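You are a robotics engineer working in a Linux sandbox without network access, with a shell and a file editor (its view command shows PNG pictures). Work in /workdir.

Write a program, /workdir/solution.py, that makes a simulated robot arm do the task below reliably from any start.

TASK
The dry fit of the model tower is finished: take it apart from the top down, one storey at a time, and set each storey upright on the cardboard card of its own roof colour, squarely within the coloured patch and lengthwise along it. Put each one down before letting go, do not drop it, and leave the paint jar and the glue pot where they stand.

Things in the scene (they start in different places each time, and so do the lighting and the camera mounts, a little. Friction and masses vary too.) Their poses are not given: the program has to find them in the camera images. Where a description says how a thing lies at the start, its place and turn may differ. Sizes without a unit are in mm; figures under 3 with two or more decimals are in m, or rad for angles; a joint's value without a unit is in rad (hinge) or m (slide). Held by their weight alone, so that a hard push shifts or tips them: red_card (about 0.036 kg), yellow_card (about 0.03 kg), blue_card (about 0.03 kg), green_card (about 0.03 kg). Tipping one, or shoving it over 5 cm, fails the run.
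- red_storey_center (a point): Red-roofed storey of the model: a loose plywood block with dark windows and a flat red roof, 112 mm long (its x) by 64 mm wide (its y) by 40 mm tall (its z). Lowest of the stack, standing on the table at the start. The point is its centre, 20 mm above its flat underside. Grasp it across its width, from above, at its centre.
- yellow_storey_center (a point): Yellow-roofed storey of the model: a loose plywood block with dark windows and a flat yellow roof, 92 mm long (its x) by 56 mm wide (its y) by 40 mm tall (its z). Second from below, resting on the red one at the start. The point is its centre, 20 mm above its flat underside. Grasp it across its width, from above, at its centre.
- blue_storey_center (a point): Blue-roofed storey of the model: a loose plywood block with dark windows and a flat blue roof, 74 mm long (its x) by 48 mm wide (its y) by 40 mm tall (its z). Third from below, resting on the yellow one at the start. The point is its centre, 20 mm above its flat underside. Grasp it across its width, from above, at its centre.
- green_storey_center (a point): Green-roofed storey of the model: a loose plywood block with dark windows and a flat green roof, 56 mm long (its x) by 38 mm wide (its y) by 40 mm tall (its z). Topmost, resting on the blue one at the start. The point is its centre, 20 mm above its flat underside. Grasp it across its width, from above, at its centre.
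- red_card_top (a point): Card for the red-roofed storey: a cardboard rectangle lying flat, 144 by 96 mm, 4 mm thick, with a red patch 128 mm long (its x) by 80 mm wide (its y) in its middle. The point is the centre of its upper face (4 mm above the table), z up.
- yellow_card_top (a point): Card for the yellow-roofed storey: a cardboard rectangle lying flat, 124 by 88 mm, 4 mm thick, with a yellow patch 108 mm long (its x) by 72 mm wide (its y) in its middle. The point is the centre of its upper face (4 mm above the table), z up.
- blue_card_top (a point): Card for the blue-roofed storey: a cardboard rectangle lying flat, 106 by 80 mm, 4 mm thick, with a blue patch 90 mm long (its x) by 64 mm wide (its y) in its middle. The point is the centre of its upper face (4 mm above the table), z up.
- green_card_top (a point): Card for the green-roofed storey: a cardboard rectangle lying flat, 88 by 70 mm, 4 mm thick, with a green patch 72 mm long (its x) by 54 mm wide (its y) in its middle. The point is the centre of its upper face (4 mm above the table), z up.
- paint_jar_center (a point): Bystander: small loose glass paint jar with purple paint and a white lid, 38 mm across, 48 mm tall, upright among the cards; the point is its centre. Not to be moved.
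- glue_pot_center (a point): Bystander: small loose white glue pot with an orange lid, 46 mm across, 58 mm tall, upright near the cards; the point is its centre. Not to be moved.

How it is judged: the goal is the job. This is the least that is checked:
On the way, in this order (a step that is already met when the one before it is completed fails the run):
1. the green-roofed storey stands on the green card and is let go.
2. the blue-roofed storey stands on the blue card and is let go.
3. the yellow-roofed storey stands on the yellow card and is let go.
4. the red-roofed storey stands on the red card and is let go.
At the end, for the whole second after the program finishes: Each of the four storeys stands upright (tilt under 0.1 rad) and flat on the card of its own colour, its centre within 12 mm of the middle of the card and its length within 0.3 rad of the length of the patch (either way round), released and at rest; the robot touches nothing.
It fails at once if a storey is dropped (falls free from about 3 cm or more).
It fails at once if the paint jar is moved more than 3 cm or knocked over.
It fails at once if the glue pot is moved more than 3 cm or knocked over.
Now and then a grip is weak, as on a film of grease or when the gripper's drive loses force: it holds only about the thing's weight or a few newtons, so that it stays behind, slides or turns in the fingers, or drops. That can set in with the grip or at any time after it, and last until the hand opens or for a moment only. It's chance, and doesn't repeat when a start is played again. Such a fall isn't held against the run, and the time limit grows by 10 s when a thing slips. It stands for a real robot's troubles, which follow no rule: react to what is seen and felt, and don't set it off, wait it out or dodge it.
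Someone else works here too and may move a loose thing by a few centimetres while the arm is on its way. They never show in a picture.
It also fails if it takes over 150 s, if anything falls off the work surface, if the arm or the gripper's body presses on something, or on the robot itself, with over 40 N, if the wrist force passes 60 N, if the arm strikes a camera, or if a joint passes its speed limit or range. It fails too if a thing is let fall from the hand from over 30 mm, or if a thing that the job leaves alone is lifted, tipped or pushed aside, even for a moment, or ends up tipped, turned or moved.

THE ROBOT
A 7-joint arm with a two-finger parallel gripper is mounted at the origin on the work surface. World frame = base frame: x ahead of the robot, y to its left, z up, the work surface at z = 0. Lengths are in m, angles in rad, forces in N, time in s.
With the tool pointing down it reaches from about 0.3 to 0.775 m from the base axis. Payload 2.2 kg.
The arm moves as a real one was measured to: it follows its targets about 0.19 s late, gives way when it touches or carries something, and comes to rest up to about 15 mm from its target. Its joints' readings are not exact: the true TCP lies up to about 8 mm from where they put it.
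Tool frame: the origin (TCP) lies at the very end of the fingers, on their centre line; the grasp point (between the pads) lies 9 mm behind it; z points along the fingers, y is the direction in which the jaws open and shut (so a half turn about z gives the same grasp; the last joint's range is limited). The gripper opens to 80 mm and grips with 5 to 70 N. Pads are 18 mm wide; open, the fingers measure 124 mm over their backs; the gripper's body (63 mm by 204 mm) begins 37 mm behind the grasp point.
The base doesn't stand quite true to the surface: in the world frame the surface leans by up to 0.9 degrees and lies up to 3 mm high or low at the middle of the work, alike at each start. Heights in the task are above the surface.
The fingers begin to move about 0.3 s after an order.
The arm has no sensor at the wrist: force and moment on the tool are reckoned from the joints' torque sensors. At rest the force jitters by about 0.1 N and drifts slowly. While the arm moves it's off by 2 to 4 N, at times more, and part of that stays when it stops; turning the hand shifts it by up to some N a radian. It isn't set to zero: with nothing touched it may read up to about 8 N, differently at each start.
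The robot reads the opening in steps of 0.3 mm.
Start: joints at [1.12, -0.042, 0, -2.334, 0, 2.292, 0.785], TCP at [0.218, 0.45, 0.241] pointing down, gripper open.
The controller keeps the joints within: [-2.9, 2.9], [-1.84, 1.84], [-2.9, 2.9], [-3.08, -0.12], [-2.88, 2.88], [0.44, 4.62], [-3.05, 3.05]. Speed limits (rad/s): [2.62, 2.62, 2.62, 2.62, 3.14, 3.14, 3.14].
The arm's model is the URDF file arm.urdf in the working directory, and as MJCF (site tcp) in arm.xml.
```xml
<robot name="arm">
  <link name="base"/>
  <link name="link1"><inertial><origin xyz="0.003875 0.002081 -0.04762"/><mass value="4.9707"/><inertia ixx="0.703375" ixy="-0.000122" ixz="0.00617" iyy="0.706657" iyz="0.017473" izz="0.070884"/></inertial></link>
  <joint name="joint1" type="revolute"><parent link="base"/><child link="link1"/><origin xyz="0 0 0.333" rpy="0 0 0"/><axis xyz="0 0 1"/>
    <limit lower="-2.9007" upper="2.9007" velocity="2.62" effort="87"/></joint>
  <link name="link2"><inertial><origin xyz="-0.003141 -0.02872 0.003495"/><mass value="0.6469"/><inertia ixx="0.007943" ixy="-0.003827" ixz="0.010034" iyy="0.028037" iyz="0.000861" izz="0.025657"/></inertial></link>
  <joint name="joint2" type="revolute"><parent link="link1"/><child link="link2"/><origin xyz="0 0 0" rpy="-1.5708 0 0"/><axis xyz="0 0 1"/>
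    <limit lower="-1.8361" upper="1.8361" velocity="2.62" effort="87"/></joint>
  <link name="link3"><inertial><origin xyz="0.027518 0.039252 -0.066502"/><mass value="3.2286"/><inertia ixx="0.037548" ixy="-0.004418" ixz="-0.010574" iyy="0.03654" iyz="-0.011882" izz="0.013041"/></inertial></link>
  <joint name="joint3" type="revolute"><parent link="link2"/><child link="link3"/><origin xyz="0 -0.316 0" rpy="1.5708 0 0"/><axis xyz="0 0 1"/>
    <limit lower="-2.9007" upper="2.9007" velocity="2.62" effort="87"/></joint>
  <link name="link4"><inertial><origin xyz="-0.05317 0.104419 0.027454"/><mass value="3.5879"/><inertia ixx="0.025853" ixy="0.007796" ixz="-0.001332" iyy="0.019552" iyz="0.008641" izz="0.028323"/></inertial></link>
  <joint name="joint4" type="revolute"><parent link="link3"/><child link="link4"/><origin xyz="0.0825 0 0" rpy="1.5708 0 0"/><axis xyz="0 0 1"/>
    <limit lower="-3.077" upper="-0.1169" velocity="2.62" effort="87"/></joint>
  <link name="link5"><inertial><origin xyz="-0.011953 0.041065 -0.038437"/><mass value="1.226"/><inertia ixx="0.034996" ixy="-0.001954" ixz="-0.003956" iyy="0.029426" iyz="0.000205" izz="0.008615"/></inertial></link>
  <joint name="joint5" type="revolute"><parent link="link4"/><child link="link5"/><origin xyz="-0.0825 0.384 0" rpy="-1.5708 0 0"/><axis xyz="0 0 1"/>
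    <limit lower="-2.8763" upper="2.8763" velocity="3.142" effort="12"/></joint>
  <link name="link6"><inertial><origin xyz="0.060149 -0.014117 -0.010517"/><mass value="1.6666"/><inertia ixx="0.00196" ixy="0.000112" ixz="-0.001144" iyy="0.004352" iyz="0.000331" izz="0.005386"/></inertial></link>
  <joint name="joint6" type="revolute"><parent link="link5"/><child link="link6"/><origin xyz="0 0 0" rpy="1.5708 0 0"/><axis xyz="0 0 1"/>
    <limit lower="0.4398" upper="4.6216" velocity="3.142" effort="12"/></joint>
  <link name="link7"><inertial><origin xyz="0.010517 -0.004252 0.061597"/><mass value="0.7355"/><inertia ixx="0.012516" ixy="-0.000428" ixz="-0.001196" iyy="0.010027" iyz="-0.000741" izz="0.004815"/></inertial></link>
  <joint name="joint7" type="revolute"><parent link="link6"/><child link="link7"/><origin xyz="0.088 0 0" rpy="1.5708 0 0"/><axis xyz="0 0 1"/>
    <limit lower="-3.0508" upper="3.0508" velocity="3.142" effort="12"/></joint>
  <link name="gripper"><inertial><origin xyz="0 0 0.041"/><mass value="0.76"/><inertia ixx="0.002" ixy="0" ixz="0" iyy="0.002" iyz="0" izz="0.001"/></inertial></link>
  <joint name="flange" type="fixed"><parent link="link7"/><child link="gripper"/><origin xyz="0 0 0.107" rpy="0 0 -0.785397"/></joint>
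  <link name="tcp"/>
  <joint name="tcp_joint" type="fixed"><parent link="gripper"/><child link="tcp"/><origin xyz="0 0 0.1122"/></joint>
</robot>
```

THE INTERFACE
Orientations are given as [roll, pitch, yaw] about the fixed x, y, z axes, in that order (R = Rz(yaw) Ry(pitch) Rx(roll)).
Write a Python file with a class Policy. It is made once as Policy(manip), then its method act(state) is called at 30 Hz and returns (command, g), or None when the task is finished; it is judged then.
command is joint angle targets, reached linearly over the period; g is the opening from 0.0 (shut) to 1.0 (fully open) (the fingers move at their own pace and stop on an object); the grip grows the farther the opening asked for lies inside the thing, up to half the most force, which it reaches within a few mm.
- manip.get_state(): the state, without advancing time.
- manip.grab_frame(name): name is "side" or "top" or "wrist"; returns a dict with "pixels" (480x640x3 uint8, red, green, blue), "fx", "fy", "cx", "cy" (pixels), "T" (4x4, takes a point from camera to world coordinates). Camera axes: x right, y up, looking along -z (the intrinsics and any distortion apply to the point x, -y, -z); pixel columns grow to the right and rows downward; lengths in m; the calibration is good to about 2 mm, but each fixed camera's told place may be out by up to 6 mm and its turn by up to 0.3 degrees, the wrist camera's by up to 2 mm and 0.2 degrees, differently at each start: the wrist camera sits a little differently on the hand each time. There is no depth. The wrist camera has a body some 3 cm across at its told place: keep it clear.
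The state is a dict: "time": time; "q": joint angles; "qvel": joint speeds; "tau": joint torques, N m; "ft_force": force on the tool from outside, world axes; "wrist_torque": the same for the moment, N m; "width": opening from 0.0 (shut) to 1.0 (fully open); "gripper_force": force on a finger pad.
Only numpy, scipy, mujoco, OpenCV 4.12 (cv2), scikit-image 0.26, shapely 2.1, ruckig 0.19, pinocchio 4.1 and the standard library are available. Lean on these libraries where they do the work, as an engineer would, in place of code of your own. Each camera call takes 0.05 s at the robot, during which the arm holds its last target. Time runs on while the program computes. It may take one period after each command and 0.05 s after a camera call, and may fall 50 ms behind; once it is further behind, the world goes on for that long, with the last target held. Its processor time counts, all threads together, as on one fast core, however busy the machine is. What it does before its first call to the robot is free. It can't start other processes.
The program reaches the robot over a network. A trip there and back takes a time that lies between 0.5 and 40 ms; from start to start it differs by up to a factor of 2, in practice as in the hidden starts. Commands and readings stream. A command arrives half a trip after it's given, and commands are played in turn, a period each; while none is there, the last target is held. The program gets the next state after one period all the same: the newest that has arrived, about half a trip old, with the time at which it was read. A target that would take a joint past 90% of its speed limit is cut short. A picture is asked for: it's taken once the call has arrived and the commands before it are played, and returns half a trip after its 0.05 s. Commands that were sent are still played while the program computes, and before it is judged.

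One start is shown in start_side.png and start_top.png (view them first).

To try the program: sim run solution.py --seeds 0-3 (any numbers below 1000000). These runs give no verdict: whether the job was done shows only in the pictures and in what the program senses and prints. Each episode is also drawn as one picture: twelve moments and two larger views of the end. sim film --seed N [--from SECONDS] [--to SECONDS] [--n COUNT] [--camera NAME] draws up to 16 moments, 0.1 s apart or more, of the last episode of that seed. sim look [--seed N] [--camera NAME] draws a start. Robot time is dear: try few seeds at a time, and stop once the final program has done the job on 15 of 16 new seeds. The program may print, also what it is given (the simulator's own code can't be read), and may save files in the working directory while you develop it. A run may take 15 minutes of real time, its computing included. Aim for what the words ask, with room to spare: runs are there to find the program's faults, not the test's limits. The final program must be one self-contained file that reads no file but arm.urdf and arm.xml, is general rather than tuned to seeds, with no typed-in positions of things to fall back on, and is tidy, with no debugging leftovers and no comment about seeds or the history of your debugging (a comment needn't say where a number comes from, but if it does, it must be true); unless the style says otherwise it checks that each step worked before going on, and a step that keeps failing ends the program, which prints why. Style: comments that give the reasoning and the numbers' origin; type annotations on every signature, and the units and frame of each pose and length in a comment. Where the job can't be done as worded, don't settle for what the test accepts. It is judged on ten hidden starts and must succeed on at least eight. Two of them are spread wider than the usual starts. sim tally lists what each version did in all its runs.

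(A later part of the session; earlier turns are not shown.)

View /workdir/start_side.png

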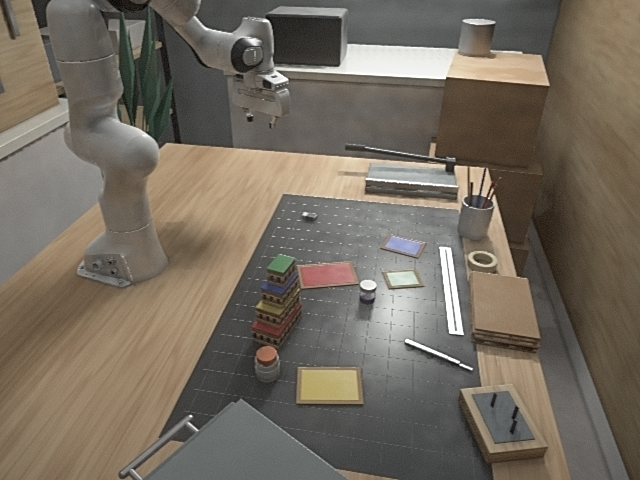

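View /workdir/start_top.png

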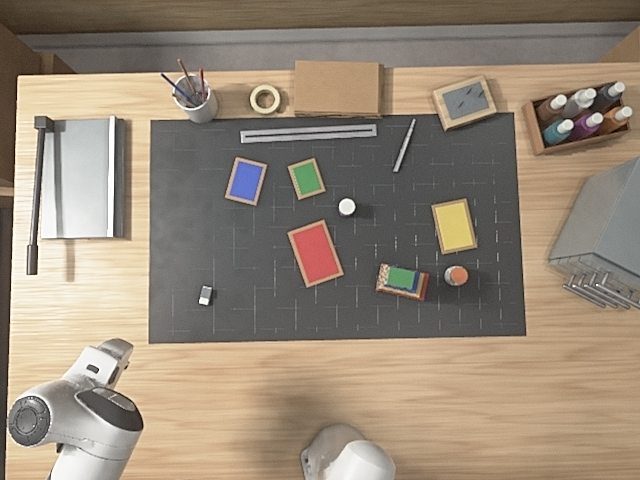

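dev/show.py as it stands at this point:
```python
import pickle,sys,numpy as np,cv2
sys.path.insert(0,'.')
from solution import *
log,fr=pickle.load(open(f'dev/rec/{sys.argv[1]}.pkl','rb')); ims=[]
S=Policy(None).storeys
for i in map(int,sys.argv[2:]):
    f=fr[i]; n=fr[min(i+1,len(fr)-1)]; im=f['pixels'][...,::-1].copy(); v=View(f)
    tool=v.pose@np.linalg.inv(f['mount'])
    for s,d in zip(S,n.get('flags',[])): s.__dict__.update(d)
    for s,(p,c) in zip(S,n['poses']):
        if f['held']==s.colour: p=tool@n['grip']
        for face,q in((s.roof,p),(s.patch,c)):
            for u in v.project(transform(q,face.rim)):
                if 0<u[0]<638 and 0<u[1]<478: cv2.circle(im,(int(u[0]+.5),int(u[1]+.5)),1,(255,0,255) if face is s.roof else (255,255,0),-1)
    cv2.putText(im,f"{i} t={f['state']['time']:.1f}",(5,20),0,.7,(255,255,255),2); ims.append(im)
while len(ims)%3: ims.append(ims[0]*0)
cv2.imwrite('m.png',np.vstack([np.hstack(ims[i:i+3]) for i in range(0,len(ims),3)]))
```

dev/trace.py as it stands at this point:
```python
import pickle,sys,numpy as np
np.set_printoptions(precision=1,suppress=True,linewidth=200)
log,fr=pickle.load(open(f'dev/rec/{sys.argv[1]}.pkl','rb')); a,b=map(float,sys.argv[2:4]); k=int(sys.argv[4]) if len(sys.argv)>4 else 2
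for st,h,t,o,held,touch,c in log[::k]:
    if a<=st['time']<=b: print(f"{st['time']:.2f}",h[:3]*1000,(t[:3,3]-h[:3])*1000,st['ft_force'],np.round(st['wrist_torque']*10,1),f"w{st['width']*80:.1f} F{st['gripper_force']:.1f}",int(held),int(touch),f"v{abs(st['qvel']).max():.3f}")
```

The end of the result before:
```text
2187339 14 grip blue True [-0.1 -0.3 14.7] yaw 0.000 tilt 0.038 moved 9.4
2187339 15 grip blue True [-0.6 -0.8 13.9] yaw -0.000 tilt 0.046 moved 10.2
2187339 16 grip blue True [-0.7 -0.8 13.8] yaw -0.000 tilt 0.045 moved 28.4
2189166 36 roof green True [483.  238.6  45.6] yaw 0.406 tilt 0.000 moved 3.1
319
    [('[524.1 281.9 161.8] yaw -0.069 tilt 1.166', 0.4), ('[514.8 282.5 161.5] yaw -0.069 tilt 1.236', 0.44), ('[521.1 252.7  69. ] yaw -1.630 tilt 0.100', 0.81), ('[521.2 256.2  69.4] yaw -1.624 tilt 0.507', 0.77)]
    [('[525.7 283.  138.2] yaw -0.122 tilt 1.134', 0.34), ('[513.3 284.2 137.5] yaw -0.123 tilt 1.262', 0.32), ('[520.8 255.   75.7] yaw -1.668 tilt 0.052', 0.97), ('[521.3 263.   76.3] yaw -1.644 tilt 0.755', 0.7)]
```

```bash
cd /workdir; cat > dev/drop_tail.py <<'EOF'

_Rec = Policy
class Policy(_Rec):
    def act(s, state):
        r = super().act(state)
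        if r is None: return r
        if s.held and s.held.colour in DROPS and not getattr(s, 'left', 0):
            if np.linalg.norm(s.tool()[:2,3] - s.held.pose[:2,3]) > DROPS[s.held.colour]:
                del DROPS[s.held.colour]; s.left = 4; s.w = s.held.width; s.note('induced drop')
        if getattr(s, 'left', 0):
            s.left -= 1; return r[0], (s.w + .004) / .08
        return r
EOF
cat > dev/drop.sh <<'EOF'
#!/bin/bash
cd /workdir; (cat solution.py dev/wrap_tail.py; echo "DROPS=$2"; cat dev/drop_tail.py) > dev/dropping.py; sim run dev/dropping.py --seeds $1
EOF
chmod +x dev/drop.sh; dev/drop.sh 0 "dict(green=.06,blue=.15,yellow=.2,red=.1)"
```

```text
seed 0: ran (48.88 s, 0.27 s of it while the program computed)
  peaks (forces smoothed over 0.04 s; joint_speed as a share of its limit): {'wrist_N': 7.35, 'joint_speed': 0.53}
  printed:
       8.7 s  green: it slipped out of the jaws
       9.2 s  green: looking for it
      13.8 s  green: looking for it
      18.0 s  green: looking for it
      22.4 s  green: looking for it
      25.7 s  green: its roof could not be measured
      35.6 s  green: something is in the way over the card
      39.0 s  green: something is in the way over the card
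      42.3 s  green: something is in the way over the card
      45.6 s  green: something is in the way over the card
      47.4 s  stopped: the green storey cannot be brought down to its card
    rec dev/rec/2192701
seed 0 drawn, picture: /workdir/pics/film_12_0.png
1 run
```

```bash
cd /workdir; cat dev/rec/2192701.txt; python dev/show.py 2192701 7 8 9 10 12 21 22 24 26
```

View /workdir/m.png

```text
   3.0 f3 roof green True [ 489.2 -209.8  167. ] 2.031
   3.8 f4 roof green True [ 489.3 -209.6  166.2] 2.032
   6.4 f5 grip True [ 1.6 -0.6 22.6] pitch 0.036 yaw -0.004 w 37.6 F 35.0
   7.1 f6 grip True [ 1.5 -0.6 22.6] pitch 0.047 yaw -0.004 w 37.6 F 35.0
   8.1 f6 induced drop
   8.4 f6 WEAK True F 0.2 tcp [ 451. -100.  128.]
   8.7 f6 ** green: it slipped out of the jaws
   8.7 f6 WEAK False F 0.0 tcp [450. -60.  98.]
   9.2 f6 ** green: looking for it
  10.9 f7 spot green True [438.9 -83.2  55.9] 2.765 up 0.879
  12.8 f8 roof green True [438.6 -81.6  45.7] 2.771
  13.8 f9 roof green False [438.6 -81.6  45.7] 2.771
  13.8 f10 roof green False [438.6 -81.6  45.7] 2.771
  13.8 f10 ** green: looking for it
  15.4 f11 spot green True [438.  -83.7  55.6] 2.763 up 0.857
  17.1 f12 roof green False [438.  -83.7  55.6] 2.763
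  18.0 f13 roof green False [438.  -83.7  55.6] 2.763
  18.0 f14 roof green False [438.  -83.7  55.6] 2.763
  18.0 f14 ** green: looking for it
  19.6 f15 spot green True [437.6 -83.6  57.1] -0.374 up 0.854
  21.4 f16 roof green True [438.2 -81.5  46.7] -0.368
  22.4 f17 roof green False [438.2 -81.5  46.7] -0.368
  22.4 f18 roof green False [438.2 -81.5  46.7] -0.368
  22.4 f18 ** green: looking for it
  24.0 f19 spot green True [438.2 -83.8  54.8] 2.773 up 0.864
  25.7 f20 roof green False [438.2 -83.8  54.8] 2.773
  25.7 f20 ** green: its roof could not be measured
  26.8 f21 roof green True [440.6 -82.   46.9] 2.806
  29.6 f22 grip True [ 2.1  0.6 21.8] pitch -0.057 yaw -0.043 w 38.6 F 33.6
  30.4 f23 grip True [ 2.2  0.6 21.5] pitch -0.072 yaw -0.043 w 38.6 F 33.6
  32.6 f24 card green True [439.6 -22.9   5.7] -0.050
  32.6 f24 grip True [ 0.5  0.5 24. ] pitch 0.123 yaw -0.043 w 38.6 F 33.6
  32.6 f24 card green True [439.6 -22.9   5.9] -0.050
  34.6 f25 card green True [439.2 -22.2   5.8] -0.050
  34.6 f25 grip True [ 0.6  0.5 24. ] pitch 0.128 yaw -0.043 w 38.6 F 33.6
  34.6 f25 card green True [439.2 -22.3   5.8] -0.050
  35.6 f26 grip True [ 0.6  0.5 24.2] pitch 0.155 yaw -0.043 w 38.6 F 33.5
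  35.6 f26 touch [-0.3  0.1  0. ]
  35.6 f26 ** green: something is in the way over the card
  37.4 f27 card green True [439.7 -23.7   4.8] -0.052
  37.4 f27 grip True [ 0.6  0.5 24.3] pitch 0.145 yaw -0.043 w 38.6 F 33.6
  37.4 f27 card green True [439.7 -23.7   4.8] -0.052
  39.0 f27 ** green: something is in the way over the card
  40.8 f28 card green True [439.7 -23.6   4.9] -0.051
  40.8 f28 grip True [ 0.6  0.5 24.4] pitch 0.151 yaw -0.043 w 38.6 F 33.6
  40.8 f28 card green True [439.7 -23.6   4.9] -0.051
  42.3 f28 ** green: something is in the way over the card
  44.1 f29 card green True [439.6 -23.7   4.9] -0.052
  44.1 f29 grip True [ 0.6  0.4 24.2] pitch 0.145 yaw -0.043 w 38.6 F 33.6
  44.1 f29 card green True [439.6 -23.7   4.9] -0.052
  45.6 f29 ** green: something is in the way over the card
  47.4 f30 card green True [439.7 -23.7   4.8] -0.052
  47.4 f30 grip True [ 0.6  0.5 24.2] pitch 0.145 yaw -0.043 w 38.6 F 33.6
  47.4 f30 card green True [439.7 -23.7   4.8] -0.052
  47.4 f30 ** stopped: the green storey cannot be brought down to its card
```

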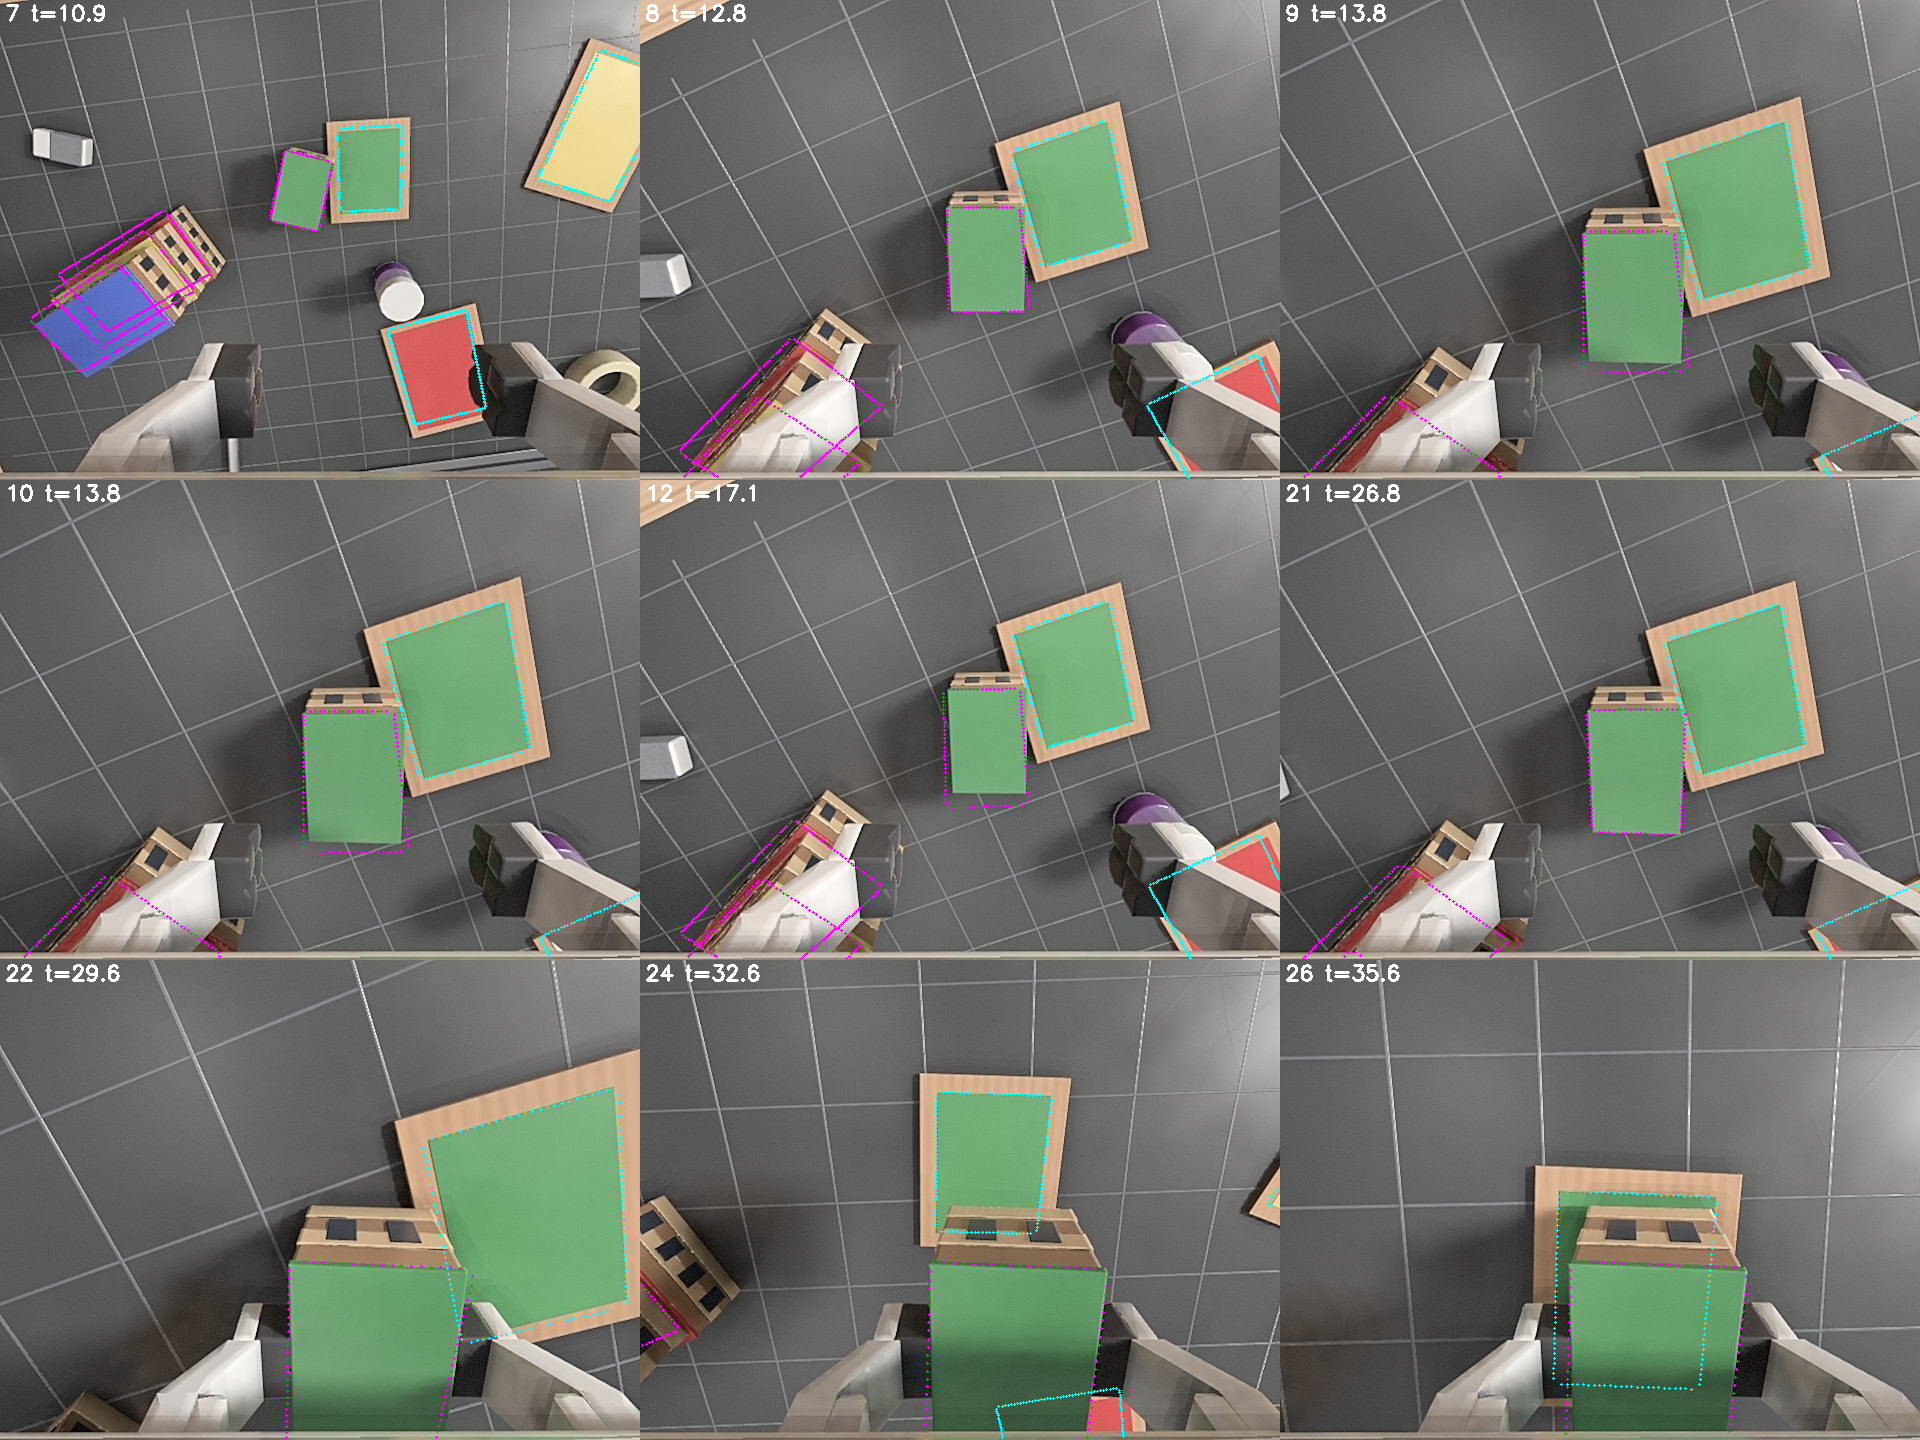

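```bash
cd /workdir; python dev/trace.py 2192701 34.3 39.6 3;python dev/trace.py 2192701 28.3 30.5 4; sim film --seed 0 --from 38 --to 39.2 --n 4 --camera wrist
```

```text
34.38 [436.2 -22.2  32.1] [-3.5  0.5  5.5] [-2.1 -3.  -3.6] [-4.6 -1.   0.5] w38.6 F33.6 1 0 v0.243
34.48 [436.2 -22.2  32.1] [-3.1  0.5 -0.4] [-3.3 -2.9 -2.3] [-4.9  1.6 -0.1] w38.6 F33.6 1 0 v0.118
34.58 [436.2 -22.2  32.1] [-2.   0.5 -0.2] [-2.9 -3.1 -2.3] [-4.5  1.1 -0.3] w38.6 F33.6 1 0 v0.030
34.75 [436.  -21.9  32.1] [-0.9  0.2  0.5] [-3.3 -2.2 -2.4] [-3.4  1.6 -0.5] w38.6 F33.6 1 0 v0.007
34.85 [435.8 -21.6  32.1] [-0.7 -0.2  0.3] [-3.3 -2.4 -2.5] [-3.7  1.7 -0.4] w38.6 F33.6 1 0 v0.003
34.95 [435.8 -21.6  32.1] [-0.6 -0.2  0.2] [-3.3 -2.4 -2.6] [-3.6  1.3 -0.3] w38.6 F33.6 1 0 v0.012
35.05 [435.8 -21.6  32.1] [ 0.  -0.1  0.3] [-3.2 -2.2 -2.9] [-3.1  1.2 -0.6] w38.6 F33.6 1 0 v0.010
35.15 [435.8 -21.6  32. ] [ 0.2 -0.1  0.5] [-3.4 -2.2 -3.2] [-3.2  1.2 -0.5] w38.6 F33.6 1 1 v0.001
35.25 [435.8 -21.6  30.9] [ 0.2 -0.1  1.6] [-3.4 -2.2 -2.7] [-3.1  1.2 -0.4] w38.6 F33.6 1 1 v0.001
35.35 [435.8 -21.6  29.1] [ 0.1 -0.1  3.3] [-3.2 -2.3 -2.7] [-3.3  1.1 -0.3] w38.6 F33.6 1 1 v0.007
35.45 [435.8 -21.6  27.3] [-0.3 -0.1  4.4] [-3.2 -2.4 -2.9] [-3.5  0.9 -0.4] w38.6 F33.6 1 1 v0.025
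35.55 [435.8 -21.6  25.5] [-0.4 -0.1  5.6] [-4.  -2.7  0.5] [-4.6  3.4 -0.2] w38.6 F33.5 1 1 v0.008
35.65 [435.4 -21.7  30.1] [0. 0. 1.] [-4.  -2.8  0.6] [-4.4  3.5 -0.2] w38.6 F33.5 1 0 v0.003
35.82 [435.4 -21.7  32.2] [-0.1  0.  -1.3] [-4.9 -2.8  2.4] [-4.8  5.5 -0.4] w38.6 F33.5 1 0 v0.001
35.92 [435.4 -21.7  41.2] [  0.1  -0.  -10.1] [-4.4 -2.8 -0.2] [-4.5  4.1 -0.3] w38.6 F33.6 1 0 v0.018
36.02 [435.4 -21.7  56.9] [  0.9  -0.  -24.2] [-3.4 -2.9 -2.9] [-4.5  1.4 -0.3] w38.6 F33.6 1 0 v0.065
36.12 [435.4 -21.7  74. ] [  1.4  -0.1 -36.7] [-2.9 -2.8 -4.4] [-3.8 -0.   0.1] w38.6 F33.6 1 0 v0.217
36.22 [435.4 -21.7  87.3] [  2.4  -0.3 -39.8] [-2.3 -2.1 -5.2] [-2.3 -1.6  0. ] w38.6 F33.6 1 0 v0.363
36.32 [435.4 -21.7  92.8] [  4.1  -0.5 -29.7] [-3.3 -1.9 -5. ] [-1.7  0.5 -0.7] w38.6 F33.6 1 0 v0.444
36.42 [435.4 -21.7  93.4] [  5.5  -0.7 -13.4] [-3.7 -2.2 -4.2] [-2.7  1.2 -0.6] w38.6 F33.6 1 0 v0.421
36.52 [436.  -21.7  93.4] [ 5.  -0.7 -0.6] [-3.4 -2.  -3.7] [-1.7  1.8 -0.8] w38.6 F33.6 1 0 v0.282
36.62 [439.7 -21.9  93.4] [ 0.3 -0.5  4. ] [-3.5 -2.  -2.6] [-2.5  1.3 -0.6] w38.6 F33.6 1 0 v0.052
36.72 [446.1 -22.2  93.4] [-7.9 -0.2  2.4] [-3.9 -2.1 -3.3] [-2.9  2.  -0.6] w38.6 F33.6 1 0 v0.066
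36.82 [452.2 -22.4  93.4] [-13.6   0.1   1.4] [-3.7 -2.4 -3. ] [-3.6  1.7 -0.3] w38.6 F33.6 1 0 v0.129
36.92 [454.9 -22.6  93.4] [-12.6  -0.    1.7] [-3.4 -2.1 -3.3] [-2.9  1.  -0.4] w38.6 F33.6 1 0 v0.228
37.02 [455.1 -22.6  93.4] [-7.1 -0.3  2.3] [-3.6 -2.  -4.1] [-2.2  1.1 -0.8] w38.6 F33.6 1 0 v0.235
37.12 [455.1 -22.6  93. ] [-2.3 -0.6  2.7] [-3.3 -2.3 -3.1] [-3.2  1.1 -0.5] w38.6 F33.6 1 0 v0.150
37.22 [455.1 -22.6  92.9] [ 0.1 -0.7  1.8] [-3.  -3.3 -2.4] [-4.9  0.8 -0.2] w38.6 F33.6 1 0 v0.060
37.32 [455.1 -22.6  92.9] [-0.4 -0.7  0.3] [-3.8 -3.5 -3.1] [-5.5  1.6  0.1] w38.6 F33.6 1 0 v0.013
37.42 [455.1 -22.6  92.9] [-0.2 -0.7  0.5] [-3.5 -3.4 -2.5] [-5.5  1.   0.3] w38.6 F33.6 1 0 v0.017
37.58 [453.  -22.6  92.9] [ 2.6 -0.7  0.8] [-3.3 -3.6 -2.6] [-5.5  0.8  0.3] w38.6 F33.6 1 0 v0.007
37.68 [446.3 -22.8  92.9] [ 9.2 -0.5  0.7] [-3.4 -3.7 -2.7] [-5.7  0.9  0.2] w38.6 F33.6 1 0 v0.007
37.78 [439.  -22.9  92.9] [15.  -0.3  0.2] [-2.6 -3.9 -2.6] [-6.  -0.   0.5] w38.6 F33.6 1 0 v0.083
37.88 [436.  -23.   92.9] [14.  -0.  -0.5] [-2.4 -3.2 -2.7] [-4.8 -0.8  0.4] w38.6 F33.6 1 0 v0.191
37.98 [435.8 -23.   92.9] [ 8.1  0.  -1.1] [-2.3 -2.7 -4.1] [-3.3 -1.6  0.3] w38.6 F33.6 1 0 v0.218
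38.08 [435.8 -23.   91.7] [ 2.9 -0.2  0.3] [-3.3 -2.4 -4. ] [-3.  -0.2 -0.1] w38.6 F33.6 1 0 v0.146
38.18 [435.8 -23.   86.7] [ 0.3 -0.   6.2] [-2.8 -3.4 -3.6] [-4.7 -0.9  0.8] w38.6 F33.6 1 0 v0.060
38.28 [435.8 -23.   77.1] [ 0.  -0.  15.4] [-1.7 -3.2 -3.8] [-4.5 -2.1  0.9] w38.6 F33.6 1 0 v0.037
38.38 [435.8 -23.   65.3] [ 0.2 -0.  24.5] [-2.1 -3.3 -2. ] [-4.7 -0.6  0.4] w38.6 F33.6 1 0 v0.155
38.48 [435.8 -23.   53.3] [-0.1  0.1 30.2] [-2.5 -2.5 -2.3] [-3.8 -0.1 -0. ] w38.6 F33.6 1 0 v0.225
38.58 [435.8 -23.   42.1] [-0.5  0.2 31.5] [-2.9 -2.4 -2.2] [-3.7  0.4 -0.1] w38.6 F33.6 1 0 v0.295
38.68 [435.8 -23.   34.3] [-1.7  0.3 27. ] [-2.6 -1.3 -2.6] [-1.7  0.1 -0.6] w38.6 F33.6 1 0 v0.334
38.78 [435.8 -23.   31.2] [-2.9  0.5 17.5] [-2.9 -3.3 -3.5] [-4.8  0.1  0.3] w38.6 F33.6 1 0 v0.328
38.88 [435.8 -23.   30.8] [-3.4  0.6  7.2] [-3.  -3.  -3.3] [-4.5 -0.1  0.3] w38.6 F33.6 1 0 v0.261
38.98 [432.6 -22.4  30.4] [0. 0. 1.] [-6.1 -0.8  7.2] [-2.3 10.4 -1.1] w38.6 F33.3 1 0 v0.108
39.08 [432.6 -22.4  32.5] [ 1.6 -0.1 -0.3] [-2.9 -1.  -2.6] [-1.   0.4 -1.4] w38.6 F33.6 1 0 v0.022
39.18 [432.6 -22.4  41.5] [ 1.6 -0.1 -9.1] [-3.9 -0.5 -3. ] [-0.2  1.7 -1.5] w38.6 F33.6 1 0 v0.025
39.28 [432.6 -22.4  57.1] [  1.   -0.1 -24.5] [-3.9 -1.2 -4. ] [-1.2  1.  -1. ] w38.6 F33.6 1 0 v0.050
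39.38 [432.6 -22.4  74.2] [  1.8  -0.1 -37.3] [-3.3 -0.9 -5.1] [-0.3  0.  -1. ] w38.6 F33.6 1 0 v0.198
39.48 [432.6 -22.4  87.3] [  3.   -0.3 -40.1] [-3.9 -2.1 -5.5] [-2.2  0.6 -0.5] w38.6 F33.6 1 0 v0.360
39.58 [432.6 -22.4  92.7] [  4.7  -0.5 -29.6] [-3.  -2.1 -4.4] [-2.3 -0.4 -0.3] w38.6 F33.6 1 0 v0.452
28.34 [440.6 -82.   32.3] [-1.7 -0.1 19.6] [-3.2 -1.  -2.5] [-1.4  4.1 -0.8] w60.0 F0.0 0 0 v0.174
28.48 [440.6 -82.   25.2] [-2.3  0.  17.5] [-3.  -1.4 -3. ] [-1.4  3.5 -0.7] w60.0 F0.0 0 0 v0.226
28.61 [440.6 -82.   23.9] [-2.6  0.1  9. ] [-2.7 -0.8 -3.7] [-0.6  3.  -0.7] w60.0 F0.0 0 0 v0.218
28.74 [440.6 -82.   23.9] [-2.5  0.   1.6] [-2.9  0.  -3.4] [ 0.7  3.3 -1.1] w60.0 F0.0 0 0 v0.127
28.88 [440.6 -82.   23.9] [-1.9 -0.1 -0.2] [-3.6  0.1 -3.2] [ 0.7  4.5 -1.3] w60.0 F0.0 0 1 v0.017
29.01 [440.6 -82.   23.9] [-1.1 -0.2  0.4] [-3.4 -0.2 -3.2] [-0.2  4.6 -1.2] w60.0 F0.0 0 1 v0.010
29.14 [440.6 -82.   23.9] [-0.9 -0.3  0.4] [-3.5 -0.6 -3.3] [-0.3  4.6 -1.1] w60.0 F0.0 0 1 v0.001
29.27 [440.6 -82.   23.9] [-0.9 -0.3  0.4] [-3.5 -0.6 -3.4] [-0.2  4.6 -1.2] w55.2 F0.0 0 1 v0.001
29.41 [440.6 -82.   23.9] [-0.9 -0.3  0.4] [-3.6 -0.6 -3.2] [-0.3  4.6 -1.2] w42.8 F0.0 0 1 v0.001
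29.54 [440.6 -82.   23.9] [-0.9 -0.3  0.4] [-3.7 -0.6 -3.2] [-0.4  4.9 -1.1] w38.6 F33.6 0 1 v0.001
29.74 [440.6 -82.   26. ] [-0.9 -0.3 -1.7] [-3.4 -0.6 -3.3] [-0.4  4.7 -1.2] w38.6 F33.6 1 0 v0.001
29.88 [440.6 -82.   33.6] [-0.9 -0.3 -9.1] [-4.  -0.1 -4.1] [ 0.3  5.3 -1.2] w38.6 F33.6 1 0 v0.012
30.01 [440.6 -82.   38.7] [  0.4  -0.5 -11.4] [-3.4 -0.6 -4.8] [-0.1  4.2 -1.2] w38.6 F33.6 1 0 v0.101
30.14 [440.6 -82.   38.9] [ 2.2 -0.8 -5.1] [-2.8 -0.7 -4. ] [-0.4  3.4 -0.9] w38.6 F33.6 1 0 v0.148
30.27 [440.6 -82.   38.9] [ 3.3 -1.   0.7] [-2.8 -0.8 -3.9] [-0.4  3.3 -1.1] w38.6 F33.6 1 0 v0.086
30.48 [440.6 -82.   39.2] [ 1.6 -0.7  0.3] [-2.2 -1.  -4.6] [-0.7  2.1 -0.5] w38.6 F33.6 1 0 v0.006
picture: /workdir/pics/part_1_0.png
```

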